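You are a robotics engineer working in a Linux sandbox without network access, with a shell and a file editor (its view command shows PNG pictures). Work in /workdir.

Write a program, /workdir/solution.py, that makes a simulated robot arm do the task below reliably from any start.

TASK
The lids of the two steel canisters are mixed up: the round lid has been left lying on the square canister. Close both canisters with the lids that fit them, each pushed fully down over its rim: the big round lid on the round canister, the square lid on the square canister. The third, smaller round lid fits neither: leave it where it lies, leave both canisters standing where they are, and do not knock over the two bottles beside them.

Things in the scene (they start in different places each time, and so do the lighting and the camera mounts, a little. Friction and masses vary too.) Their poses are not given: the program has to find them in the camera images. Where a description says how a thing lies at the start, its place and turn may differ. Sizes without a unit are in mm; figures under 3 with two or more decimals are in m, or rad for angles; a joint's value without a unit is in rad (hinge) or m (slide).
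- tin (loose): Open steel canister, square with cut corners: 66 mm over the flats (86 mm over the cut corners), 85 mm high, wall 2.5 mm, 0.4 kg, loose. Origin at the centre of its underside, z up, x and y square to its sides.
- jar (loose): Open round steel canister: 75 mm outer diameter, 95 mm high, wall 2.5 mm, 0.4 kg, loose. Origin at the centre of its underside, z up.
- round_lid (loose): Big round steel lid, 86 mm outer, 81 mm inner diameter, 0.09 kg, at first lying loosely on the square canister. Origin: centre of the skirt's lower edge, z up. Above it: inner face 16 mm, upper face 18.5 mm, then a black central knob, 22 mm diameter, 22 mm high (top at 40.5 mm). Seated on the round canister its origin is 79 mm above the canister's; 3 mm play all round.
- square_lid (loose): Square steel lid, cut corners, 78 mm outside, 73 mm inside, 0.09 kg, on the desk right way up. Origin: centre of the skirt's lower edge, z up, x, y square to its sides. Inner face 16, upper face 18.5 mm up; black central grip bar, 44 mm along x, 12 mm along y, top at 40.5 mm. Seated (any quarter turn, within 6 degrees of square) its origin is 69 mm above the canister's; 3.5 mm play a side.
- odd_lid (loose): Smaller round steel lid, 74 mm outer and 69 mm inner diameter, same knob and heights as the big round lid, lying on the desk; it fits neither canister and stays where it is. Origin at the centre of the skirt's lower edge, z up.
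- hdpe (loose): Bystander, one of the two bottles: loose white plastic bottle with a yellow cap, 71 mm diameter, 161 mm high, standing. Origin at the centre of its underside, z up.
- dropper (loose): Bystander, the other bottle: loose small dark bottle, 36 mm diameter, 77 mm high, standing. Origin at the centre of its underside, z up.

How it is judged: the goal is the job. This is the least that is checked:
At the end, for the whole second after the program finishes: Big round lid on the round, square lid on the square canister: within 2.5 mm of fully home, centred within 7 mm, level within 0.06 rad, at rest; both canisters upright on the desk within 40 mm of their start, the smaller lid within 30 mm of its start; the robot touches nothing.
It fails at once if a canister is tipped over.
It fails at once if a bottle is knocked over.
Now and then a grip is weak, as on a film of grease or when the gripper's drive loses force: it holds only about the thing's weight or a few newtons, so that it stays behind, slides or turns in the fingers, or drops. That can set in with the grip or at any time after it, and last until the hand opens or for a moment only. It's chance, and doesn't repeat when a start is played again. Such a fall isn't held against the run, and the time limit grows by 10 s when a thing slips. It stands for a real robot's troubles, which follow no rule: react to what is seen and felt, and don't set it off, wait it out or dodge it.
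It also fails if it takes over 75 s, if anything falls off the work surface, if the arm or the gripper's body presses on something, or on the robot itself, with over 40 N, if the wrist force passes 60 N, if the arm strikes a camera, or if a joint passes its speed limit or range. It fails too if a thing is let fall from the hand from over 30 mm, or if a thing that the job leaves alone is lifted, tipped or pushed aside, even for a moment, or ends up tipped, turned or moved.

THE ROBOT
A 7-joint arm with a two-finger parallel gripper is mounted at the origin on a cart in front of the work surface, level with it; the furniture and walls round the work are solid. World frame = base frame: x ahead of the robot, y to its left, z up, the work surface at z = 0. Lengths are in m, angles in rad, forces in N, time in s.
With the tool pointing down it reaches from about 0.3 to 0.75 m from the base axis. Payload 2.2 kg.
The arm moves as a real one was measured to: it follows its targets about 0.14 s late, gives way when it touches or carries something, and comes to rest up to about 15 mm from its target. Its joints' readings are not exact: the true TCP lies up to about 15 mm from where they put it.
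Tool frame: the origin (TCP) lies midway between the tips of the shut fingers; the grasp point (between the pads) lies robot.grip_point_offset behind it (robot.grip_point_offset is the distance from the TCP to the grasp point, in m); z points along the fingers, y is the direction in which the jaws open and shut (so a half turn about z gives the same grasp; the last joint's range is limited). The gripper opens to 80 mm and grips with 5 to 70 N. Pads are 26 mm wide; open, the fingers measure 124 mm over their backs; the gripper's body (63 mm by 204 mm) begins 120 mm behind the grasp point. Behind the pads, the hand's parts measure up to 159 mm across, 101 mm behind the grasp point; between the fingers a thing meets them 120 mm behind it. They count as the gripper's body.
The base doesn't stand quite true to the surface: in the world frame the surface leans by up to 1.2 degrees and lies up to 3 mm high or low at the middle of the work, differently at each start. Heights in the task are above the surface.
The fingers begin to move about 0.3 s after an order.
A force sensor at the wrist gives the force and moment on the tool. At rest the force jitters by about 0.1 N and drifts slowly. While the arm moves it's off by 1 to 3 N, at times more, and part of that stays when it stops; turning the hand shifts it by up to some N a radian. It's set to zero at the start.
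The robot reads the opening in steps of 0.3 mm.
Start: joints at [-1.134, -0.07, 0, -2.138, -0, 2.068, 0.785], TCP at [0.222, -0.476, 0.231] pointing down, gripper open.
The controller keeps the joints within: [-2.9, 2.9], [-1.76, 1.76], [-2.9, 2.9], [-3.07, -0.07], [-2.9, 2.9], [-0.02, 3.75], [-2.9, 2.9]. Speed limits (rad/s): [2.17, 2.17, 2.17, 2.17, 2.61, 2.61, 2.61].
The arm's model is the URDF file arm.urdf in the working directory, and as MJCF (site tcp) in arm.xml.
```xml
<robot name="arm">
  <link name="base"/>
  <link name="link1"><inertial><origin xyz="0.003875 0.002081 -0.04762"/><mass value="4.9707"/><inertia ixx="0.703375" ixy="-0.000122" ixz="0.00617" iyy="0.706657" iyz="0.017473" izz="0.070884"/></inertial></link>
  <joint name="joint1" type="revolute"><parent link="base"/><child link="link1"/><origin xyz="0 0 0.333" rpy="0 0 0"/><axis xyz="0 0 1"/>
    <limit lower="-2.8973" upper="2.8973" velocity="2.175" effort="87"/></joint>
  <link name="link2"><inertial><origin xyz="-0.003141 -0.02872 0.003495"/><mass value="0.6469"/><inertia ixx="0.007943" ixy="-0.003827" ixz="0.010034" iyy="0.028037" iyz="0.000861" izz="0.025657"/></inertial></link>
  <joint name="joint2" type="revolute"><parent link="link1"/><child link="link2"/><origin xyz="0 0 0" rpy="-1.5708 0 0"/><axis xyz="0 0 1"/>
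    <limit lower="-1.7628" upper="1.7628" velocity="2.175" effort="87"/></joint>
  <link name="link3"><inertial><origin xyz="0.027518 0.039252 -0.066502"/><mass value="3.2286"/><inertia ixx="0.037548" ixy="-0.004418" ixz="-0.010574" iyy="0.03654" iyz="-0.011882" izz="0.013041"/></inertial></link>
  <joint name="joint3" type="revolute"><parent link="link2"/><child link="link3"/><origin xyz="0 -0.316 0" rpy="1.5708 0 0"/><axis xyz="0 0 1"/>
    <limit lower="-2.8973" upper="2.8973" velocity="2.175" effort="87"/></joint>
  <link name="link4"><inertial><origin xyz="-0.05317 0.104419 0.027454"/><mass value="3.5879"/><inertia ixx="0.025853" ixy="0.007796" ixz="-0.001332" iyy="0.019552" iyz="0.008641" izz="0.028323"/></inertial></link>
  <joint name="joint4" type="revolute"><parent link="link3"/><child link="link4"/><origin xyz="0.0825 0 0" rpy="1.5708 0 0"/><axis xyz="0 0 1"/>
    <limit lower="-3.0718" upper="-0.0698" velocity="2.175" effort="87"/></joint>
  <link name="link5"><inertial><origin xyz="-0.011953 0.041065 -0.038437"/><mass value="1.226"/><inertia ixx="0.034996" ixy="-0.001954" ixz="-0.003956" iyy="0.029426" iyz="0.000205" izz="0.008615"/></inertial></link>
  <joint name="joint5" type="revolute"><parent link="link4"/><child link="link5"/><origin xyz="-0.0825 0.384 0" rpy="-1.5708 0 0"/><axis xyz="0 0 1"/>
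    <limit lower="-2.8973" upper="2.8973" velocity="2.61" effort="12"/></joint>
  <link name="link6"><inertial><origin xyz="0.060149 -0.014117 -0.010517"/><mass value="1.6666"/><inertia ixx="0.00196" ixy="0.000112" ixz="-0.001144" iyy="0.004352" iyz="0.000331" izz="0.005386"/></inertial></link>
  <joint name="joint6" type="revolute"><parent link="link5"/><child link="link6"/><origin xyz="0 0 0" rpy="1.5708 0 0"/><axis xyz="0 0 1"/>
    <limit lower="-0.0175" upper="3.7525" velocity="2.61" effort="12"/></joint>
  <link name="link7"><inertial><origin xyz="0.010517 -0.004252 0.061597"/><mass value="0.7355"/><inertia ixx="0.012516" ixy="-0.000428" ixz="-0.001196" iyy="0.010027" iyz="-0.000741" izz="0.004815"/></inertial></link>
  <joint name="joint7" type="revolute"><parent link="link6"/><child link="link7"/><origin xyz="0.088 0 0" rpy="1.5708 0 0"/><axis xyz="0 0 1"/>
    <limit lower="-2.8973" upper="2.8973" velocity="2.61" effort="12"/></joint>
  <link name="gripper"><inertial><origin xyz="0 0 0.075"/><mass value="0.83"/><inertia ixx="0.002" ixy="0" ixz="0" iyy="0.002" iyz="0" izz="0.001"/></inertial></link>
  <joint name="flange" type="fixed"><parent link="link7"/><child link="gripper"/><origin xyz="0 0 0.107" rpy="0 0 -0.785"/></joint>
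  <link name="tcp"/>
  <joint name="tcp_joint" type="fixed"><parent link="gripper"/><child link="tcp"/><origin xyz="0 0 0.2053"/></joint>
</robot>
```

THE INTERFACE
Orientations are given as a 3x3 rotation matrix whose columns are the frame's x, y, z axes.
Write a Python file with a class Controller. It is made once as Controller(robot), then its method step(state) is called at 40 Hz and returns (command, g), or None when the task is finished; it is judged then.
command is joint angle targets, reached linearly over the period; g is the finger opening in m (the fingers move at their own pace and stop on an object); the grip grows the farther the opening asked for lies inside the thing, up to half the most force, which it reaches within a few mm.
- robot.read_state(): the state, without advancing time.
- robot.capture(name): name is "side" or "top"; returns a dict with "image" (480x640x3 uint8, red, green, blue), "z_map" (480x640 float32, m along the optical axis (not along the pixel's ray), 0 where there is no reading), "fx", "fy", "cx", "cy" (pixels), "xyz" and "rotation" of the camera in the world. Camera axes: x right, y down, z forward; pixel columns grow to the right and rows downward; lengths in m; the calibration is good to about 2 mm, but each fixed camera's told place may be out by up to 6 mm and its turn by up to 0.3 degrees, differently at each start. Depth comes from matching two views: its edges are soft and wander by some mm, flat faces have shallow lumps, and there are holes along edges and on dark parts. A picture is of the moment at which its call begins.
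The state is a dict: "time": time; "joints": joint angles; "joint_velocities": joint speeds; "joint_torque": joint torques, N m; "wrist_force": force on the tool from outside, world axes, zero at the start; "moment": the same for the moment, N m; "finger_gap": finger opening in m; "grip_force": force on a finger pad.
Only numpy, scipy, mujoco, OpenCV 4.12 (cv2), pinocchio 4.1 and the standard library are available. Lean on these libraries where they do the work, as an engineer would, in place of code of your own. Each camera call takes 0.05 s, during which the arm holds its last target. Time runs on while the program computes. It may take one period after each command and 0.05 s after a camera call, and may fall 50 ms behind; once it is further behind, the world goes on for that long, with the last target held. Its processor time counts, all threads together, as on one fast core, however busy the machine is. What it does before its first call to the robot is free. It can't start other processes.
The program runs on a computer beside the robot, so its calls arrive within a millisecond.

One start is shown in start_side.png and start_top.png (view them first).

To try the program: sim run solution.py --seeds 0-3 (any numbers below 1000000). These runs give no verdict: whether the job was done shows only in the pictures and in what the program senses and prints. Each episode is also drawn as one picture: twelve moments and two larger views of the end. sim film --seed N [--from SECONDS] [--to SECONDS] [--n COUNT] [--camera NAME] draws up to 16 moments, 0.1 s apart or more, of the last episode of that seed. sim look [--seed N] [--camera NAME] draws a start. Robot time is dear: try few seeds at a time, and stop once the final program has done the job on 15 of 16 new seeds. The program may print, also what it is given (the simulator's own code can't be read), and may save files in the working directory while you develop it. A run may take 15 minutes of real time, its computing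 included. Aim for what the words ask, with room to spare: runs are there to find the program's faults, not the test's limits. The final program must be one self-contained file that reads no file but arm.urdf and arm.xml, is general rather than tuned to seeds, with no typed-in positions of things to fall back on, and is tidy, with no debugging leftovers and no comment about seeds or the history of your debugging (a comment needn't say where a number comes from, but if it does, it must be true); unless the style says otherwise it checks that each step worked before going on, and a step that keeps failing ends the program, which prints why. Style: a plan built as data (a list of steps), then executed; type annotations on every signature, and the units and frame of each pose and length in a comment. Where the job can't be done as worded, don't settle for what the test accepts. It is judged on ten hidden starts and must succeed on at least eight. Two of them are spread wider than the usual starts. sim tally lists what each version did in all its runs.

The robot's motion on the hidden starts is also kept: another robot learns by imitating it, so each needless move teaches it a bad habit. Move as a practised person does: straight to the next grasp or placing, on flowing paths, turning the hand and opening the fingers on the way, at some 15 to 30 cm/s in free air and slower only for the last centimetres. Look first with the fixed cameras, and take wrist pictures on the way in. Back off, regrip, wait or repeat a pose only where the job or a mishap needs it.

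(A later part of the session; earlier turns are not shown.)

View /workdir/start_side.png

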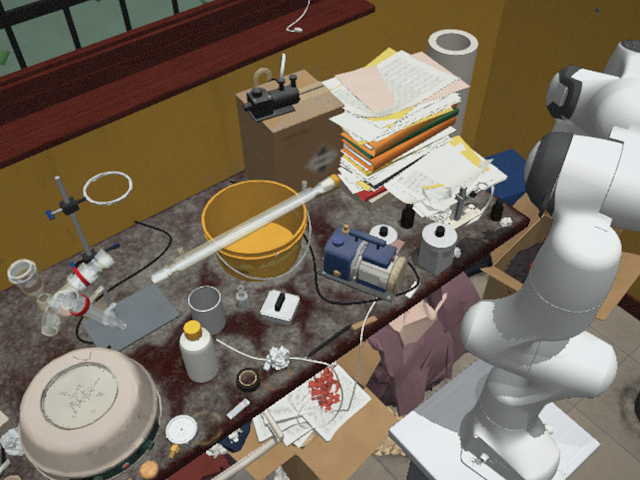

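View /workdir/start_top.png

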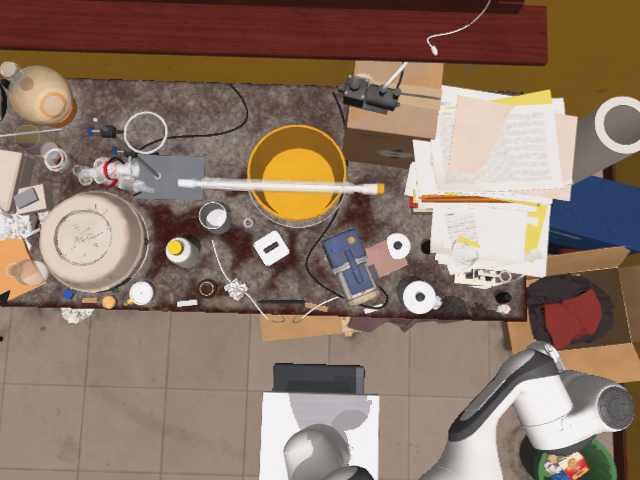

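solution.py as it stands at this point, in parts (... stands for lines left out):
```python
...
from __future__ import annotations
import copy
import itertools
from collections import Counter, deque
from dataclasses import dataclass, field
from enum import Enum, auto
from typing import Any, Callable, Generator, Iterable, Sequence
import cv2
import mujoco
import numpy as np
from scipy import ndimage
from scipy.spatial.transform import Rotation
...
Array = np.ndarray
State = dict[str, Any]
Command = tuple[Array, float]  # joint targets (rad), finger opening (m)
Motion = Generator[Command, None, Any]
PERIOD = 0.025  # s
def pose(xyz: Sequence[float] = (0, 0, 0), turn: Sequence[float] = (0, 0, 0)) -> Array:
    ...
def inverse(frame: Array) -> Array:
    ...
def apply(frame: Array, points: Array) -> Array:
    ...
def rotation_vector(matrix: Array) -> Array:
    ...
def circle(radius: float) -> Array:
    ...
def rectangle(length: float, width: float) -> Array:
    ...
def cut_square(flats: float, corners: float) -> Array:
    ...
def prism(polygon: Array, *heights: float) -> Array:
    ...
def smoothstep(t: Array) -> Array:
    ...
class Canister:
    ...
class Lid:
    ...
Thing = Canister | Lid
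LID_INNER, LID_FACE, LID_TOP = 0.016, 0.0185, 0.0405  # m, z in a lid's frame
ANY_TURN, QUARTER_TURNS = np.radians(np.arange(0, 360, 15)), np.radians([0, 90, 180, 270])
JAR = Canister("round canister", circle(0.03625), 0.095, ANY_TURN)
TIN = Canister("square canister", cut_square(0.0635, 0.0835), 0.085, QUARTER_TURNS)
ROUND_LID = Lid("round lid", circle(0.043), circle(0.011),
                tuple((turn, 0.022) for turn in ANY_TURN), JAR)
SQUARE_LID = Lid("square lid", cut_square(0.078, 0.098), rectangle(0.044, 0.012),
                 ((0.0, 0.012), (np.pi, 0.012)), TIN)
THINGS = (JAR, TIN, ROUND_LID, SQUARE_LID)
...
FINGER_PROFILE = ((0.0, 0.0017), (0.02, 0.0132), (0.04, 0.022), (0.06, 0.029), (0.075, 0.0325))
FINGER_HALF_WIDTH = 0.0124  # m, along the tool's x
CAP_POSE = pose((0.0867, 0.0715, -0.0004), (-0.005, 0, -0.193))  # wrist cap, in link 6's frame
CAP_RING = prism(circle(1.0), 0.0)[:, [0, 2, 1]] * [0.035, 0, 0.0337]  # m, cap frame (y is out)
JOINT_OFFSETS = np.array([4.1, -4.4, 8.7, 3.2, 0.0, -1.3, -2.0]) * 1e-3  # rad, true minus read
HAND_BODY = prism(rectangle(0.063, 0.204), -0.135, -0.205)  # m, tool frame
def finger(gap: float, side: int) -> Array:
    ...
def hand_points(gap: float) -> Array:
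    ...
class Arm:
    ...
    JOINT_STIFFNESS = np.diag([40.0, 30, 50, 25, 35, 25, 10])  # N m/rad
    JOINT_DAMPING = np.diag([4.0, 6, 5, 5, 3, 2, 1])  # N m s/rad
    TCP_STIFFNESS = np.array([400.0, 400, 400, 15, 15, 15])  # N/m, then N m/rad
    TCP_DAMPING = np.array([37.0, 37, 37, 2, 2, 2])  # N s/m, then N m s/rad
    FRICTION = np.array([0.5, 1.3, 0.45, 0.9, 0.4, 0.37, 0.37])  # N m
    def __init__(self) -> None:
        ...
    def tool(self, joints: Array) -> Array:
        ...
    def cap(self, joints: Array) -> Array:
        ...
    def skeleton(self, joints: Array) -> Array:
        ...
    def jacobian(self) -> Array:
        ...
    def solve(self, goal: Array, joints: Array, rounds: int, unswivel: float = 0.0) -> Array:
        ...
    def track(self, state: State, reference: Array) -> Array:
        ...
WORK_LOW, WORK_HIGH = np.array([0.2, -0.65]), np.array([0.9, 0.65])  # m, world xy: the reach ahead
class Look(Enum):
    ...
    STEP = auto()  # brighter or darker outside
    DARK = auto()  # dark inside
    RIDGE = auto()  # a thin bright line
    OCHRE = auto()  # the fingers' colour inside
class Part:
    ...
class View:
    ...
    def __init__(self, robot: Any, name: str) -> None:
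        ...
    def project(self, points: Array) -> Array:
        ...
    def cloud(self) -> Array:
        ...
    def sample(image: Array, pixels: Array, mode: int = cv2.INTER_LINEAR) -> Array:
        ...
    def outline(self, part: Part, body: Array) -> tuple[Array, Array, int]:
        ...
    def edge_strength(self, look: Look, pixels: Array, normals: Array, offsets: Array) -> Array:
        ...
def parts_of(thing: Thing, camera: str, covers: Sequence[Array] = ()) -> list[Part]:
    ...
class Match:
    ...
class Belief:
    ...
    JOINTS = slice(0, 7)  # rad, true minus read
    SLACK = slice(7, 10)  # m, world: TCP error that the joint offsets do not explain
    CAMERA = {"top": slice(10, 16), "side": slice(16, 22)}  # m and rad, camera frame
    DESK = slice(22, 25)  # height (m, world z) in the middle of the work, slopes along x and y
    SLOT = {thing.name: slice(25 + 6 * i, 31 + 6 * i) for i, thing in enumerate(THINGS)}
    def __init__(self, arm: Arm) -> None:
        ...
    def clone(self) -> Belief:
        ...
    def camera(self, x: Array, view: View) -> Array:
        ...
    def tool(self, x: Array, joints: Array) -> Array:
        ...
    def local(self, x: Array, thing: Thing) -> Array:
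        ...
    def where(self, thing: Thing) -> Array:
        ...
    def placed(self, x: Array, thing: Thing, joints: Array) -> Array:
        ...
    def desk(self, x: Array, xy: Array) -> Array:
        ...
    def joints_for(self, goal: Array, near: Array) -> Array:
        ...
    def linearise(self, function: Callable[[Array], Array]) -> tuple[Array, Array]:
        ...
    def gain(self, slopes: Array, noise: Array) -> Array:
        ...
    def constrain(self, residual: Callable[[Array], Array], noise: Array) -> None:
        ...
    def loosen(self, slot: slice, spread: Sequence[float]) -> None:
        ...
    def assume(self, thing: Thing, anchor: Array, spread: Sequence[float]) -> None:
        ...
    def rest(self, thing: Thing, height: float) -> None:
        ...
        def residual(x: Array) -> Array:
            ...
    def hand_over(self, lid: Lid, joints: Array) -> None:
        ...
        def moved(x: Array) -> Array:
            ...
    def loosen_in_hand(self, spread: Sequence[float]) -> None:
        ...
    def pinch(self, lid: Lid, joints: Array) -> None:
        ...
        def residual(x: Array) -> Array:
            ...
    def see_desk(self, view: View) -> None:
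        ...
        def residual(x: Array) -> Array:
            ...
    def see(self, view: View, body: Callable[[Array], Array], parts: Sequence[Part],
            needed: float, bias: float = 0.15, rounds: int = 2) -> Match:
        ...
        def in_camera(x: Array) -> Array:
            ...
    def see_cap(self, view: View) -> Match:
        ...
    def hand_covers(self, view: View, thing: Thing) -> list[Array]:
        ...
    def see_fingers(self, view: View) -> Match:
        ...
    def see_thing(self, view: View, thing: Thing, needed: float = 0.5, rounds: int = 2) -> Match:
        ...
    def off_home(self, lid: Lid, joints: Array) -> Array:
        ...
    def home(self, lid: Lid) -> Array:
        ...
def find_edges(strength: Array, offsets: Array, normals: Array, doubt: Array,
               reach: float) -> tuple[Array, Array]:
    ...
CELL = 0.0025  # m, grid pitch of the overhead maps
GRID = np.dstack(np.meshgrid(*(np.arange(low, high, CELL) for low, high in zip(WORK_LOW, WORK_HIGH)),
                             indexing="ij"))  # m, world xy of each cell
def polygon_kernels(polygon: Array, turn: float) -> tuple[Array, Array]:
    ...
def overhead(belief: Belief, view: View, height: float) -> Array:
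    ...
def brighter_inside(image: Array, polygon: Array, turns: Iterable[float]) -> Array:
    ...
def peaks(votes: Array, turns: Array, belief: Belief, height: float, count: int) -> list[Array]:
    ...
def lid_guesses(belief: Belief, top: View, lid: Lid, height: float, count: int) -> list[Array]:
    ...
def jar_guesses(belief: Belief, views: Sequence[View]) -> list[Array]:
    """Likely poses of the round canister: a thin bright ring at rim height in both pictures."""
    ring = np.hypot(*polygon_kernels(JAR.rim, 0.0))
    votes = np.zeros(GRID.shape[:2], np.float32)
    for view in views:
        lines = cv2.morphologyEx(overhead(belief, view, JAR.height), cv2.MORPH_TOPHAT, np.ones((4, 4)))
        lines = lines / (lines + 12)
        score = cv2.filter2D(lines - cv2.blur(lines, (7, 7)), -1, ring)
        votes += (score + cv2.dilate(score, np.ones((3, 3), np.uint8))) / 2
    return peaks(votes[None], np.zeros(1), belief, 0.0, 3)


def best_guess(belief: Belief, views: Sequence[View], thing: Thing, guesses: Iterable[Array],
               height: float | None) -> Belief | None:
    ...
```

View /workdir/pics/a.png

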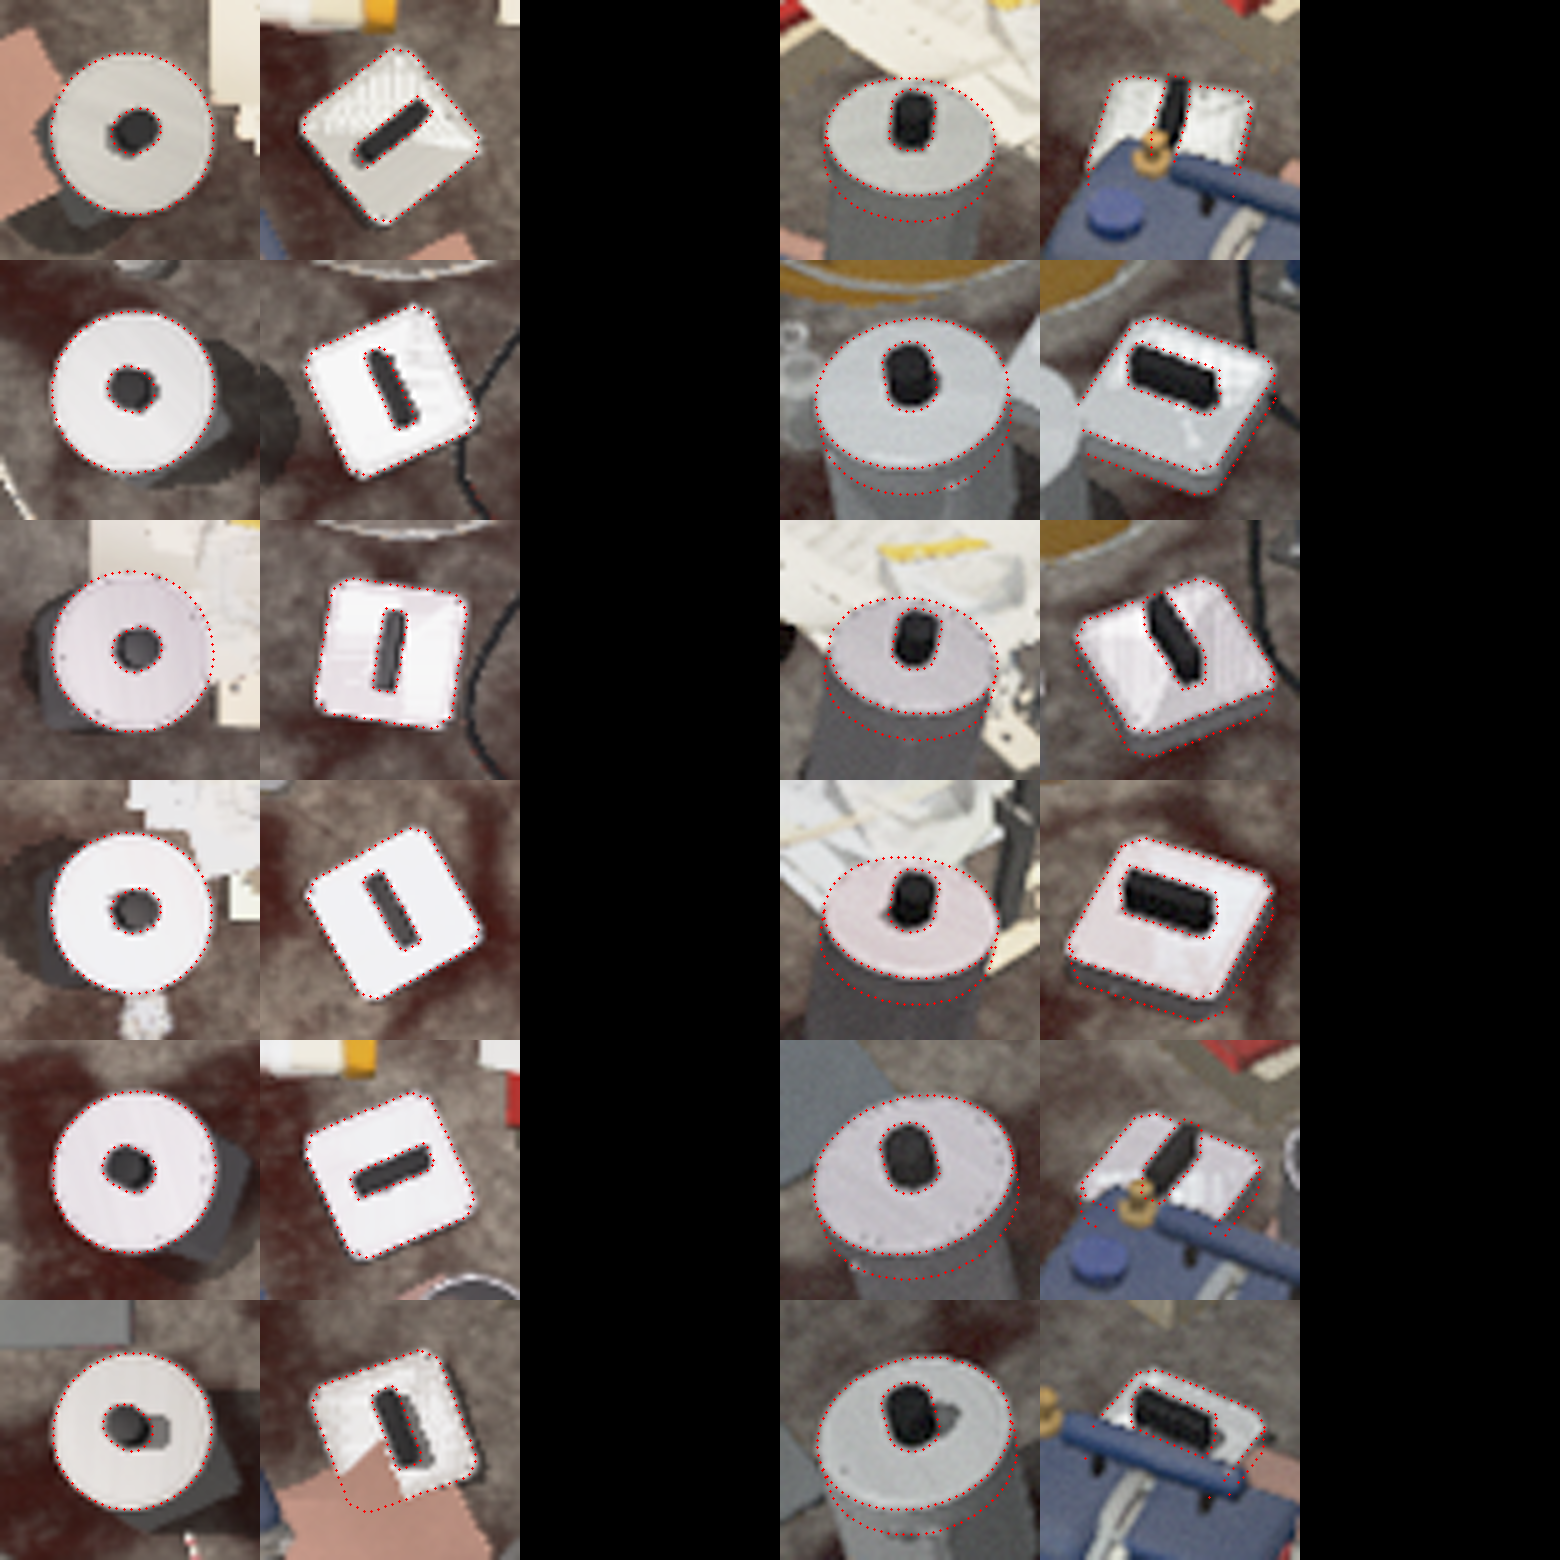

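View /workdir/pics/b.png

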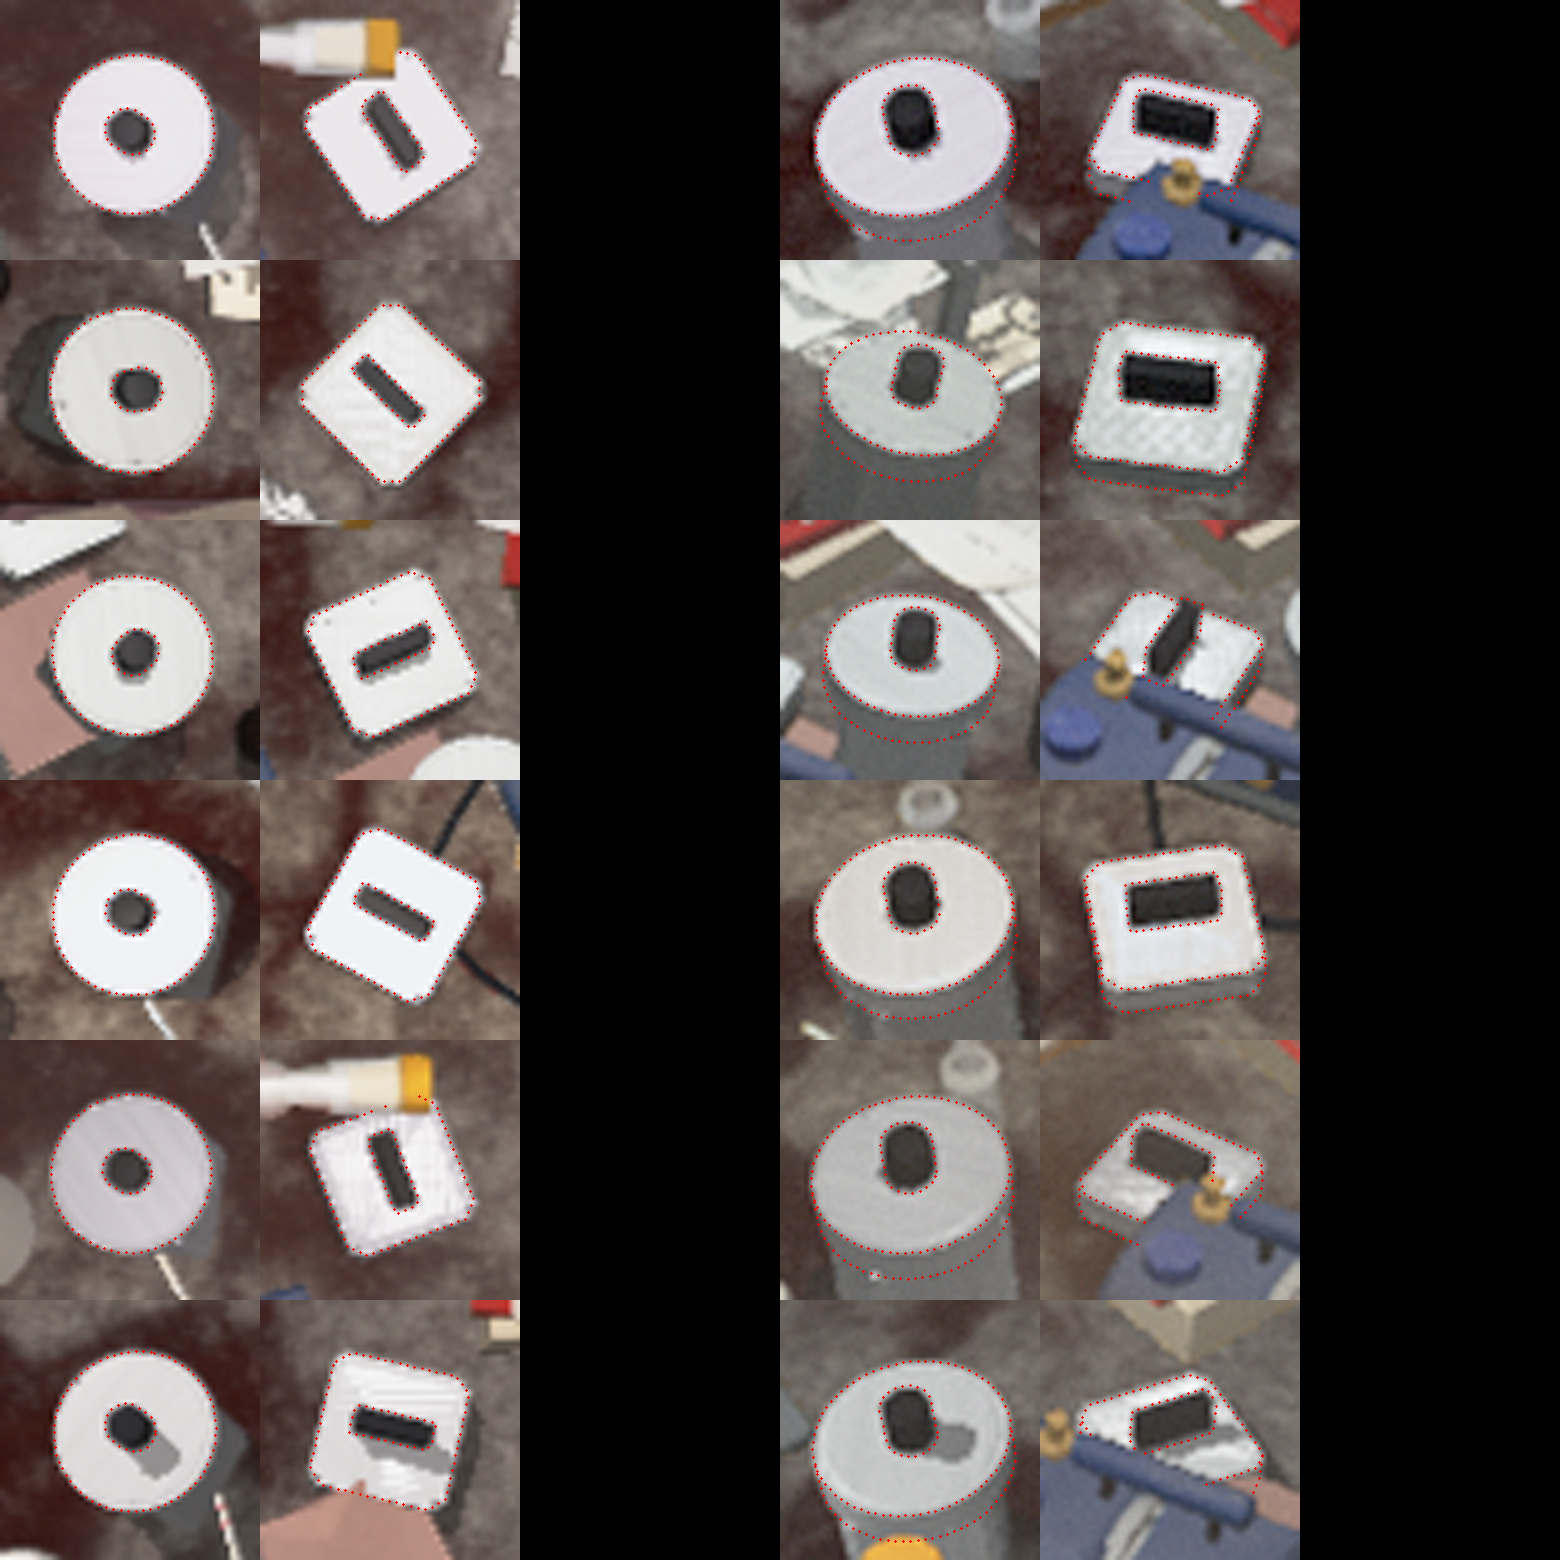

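```bash
cd /workdir; python - <<'E'
s=open('solution.py').read()
a=s.index('    ring = np.hypot(*polygon_kernels');b=s.index('    return peaks(votes[None]')
s=s[:a]+'''    nx, ny = polygon_kernels(JAR.rim, 0.0)
    weight = np.hypot(nx, ny) + 1e-9
    kernels = (nx * nx / weight, 2 * nx * ny / weight, ny * ny / weight)
    votes = np.zeros(GRID.shape[:2], np.float32)
    for view in views:
        image = overhead(belief, view, JAR.height)
        bends = [ndimage.gaussian_filter(image, 0.9, order) for order in ((2, 0), (1, 1), (0, 2))]
        scale = np.sqrt(bends[0] ** 2 + 2 * bends[1] ** 2 + bends[2] ** 2) + 3
        score = -sum(cv2.filter2D(bend / scale, -1, kernel) for bend, kernel in zip(bends, kernels))
        votes += cv2.dilate(score, np.ones((3, 3), np.uint8))
'''+s[b:]
s=s.replace("    return peaks(votes[None]","    global VV;VV=votes\n    return peaks(votes[None]")
open('solution.py','w').write(s)
E
sed -i 's/    print(.t%.2f/    print(np.sort(S.VV[S.VV==cv2.dilate(S.VV,np.ones((15,15)))])[::-1][:12].round(2)[[0,3,6,9]],end=" ");print('"'"'t%.2f/' tp.py; OPENBLAS_NUM_THREADS=1 python tp.py | grep '^t'
```

View /workdir/pics/b.png

```text
t1.00/0.78 s0.54/0.97 | t1.00/0.99 s1.00/0.68 | t1.00/0.96 s0.60/0.77 | t1.00/0.56 s1.00/0.87 t1.00/0.56 s1.00/0.85 t1.00/0.56 s1.00/0.82 [1.48 1.48 1.13 0.71] t0.63
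t1.00/0.93 s0.52/1.00 | t1.00/0.98 s1.00/0.71 | t1.00/0.90 s0.94/0.77 | t1.00/0.48 s1.00/0.54 t1.00/0.48 s1.00/0.56 t1.00/0.48 s1.00/0.56 FAIL [1.36 1.36 1.22 0.78] t0.60
t1.00/0.82 s0.23/1.00 | t1.00/0.78 s1.00/0.58 t1.00/0.30 s1.00/0.21 t1.00/0.22 s1.00/0.24 | t1.00/0.99 s0.97/0.80 | t1.00/0.57 s1.00/0.90 t1.00/0.55 s1.00/0.90 t1.00/0.57 s1.00/0.90 [1.5  1.5  1.5  0.92] t0.63
t1.00/0.75 s0.29/0.94 | t1.00/0.98 s1.00/0.59 t1.00/0.24 s1.00/0.29 t1.00/0.33 s0.98/0.38 | t1.00/0.98 s1.00/0.71 | t1.00/0.57 s1.00/0.92 t1.00/0.57 s1.00/0.94 t1.00/0.57 s1.00/0.92 [1.59 1.59 1.2  0.69] t0.62
t1.00/0.75 s0.40/0.95 | t1.00/1.00 s1.00/0.75 | t1.00/0.98 s0.71/0.74 | t1.00/0.93 s1.00/0.98 [1.5  1.5  1.5  1.31] t0.58
t1.00/0.72 s0.33/1.00 | t1.00/0.99 s1.00/0.70 | t1.00/0.79 s0.61/0.65 t0.50/0.42 s0.55/0.26 t0.63/0.31 s0.76/0.28 | t1.00/0.77 s1.00/0.55 t1.00/0.75 s1.00/0.53 t1.00/0.75 s1.00/0.53 [1.34 1.34 1.34 1.25] t0.64
t1.00/0.80 s0.26/0.93 | t1.00/1.00 s1.00/0.79 | t0.95/0.97 s0.85/0.78 | t1.00/0.18 s1.00/0.38 t1.00/0.20 s1.00/0.38 t1.00/0.18 s1.00/0.40 FAIL [1.33 1.33 0.65 0.65] t0.62
t1.00/0.79 s0.31/0.94 | t1.00/1.00 s1.00/0.63 | t1.00/1.00 s1.00/0.82 | t1.00/0.60 s1.00/0.94 t1.00/0.60 s1.00/0.94 t1.00/0.60 s1.00/0.94 [1.63 1.63 1.63 1.14] t0.61
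t1.00/0.74 s0.05/0.00 | t1.00/1.00 s1.00/0.74 | t1.00/0.97 s0.63/0.69 | t1.00/0.64 s1.00/1.00 [1.66 1.31 0.63 0.63] t0.58
t1.00/0.78 s0.30/1.00 | t1.00/1.00 s1.00/0.77 | t1.00/0.99 s1.00/0.86 | t1.00/0.98 s1.00/1.00 [1.59 1.59 0.72 0.64] t0.58
t1.00/0.79 s0.29/1.00 | t1.00/0.99 s1.00/0.76 | t0.95/0.92 s0.73/0.86 | t1.00/0.57 s1.00/0.96 t1.00/0.57 s1.00/0.96 t1.00/0.59 s1.00/0.96 [1.4  1.4  1.4  1.22] t0.60
t1.00/0.94 s0.16/0.00 | t1.00/1.00 s1.00/0.80 | t1.00/0.97 s0.63/0.77 | t1.00/0.76 s1.00/0.54 t1.00/0.81 s1.00/0.54 t1.00/0.79 s1.00/0.54 [1.43 1.43 1.33 0.64] t0.57
```

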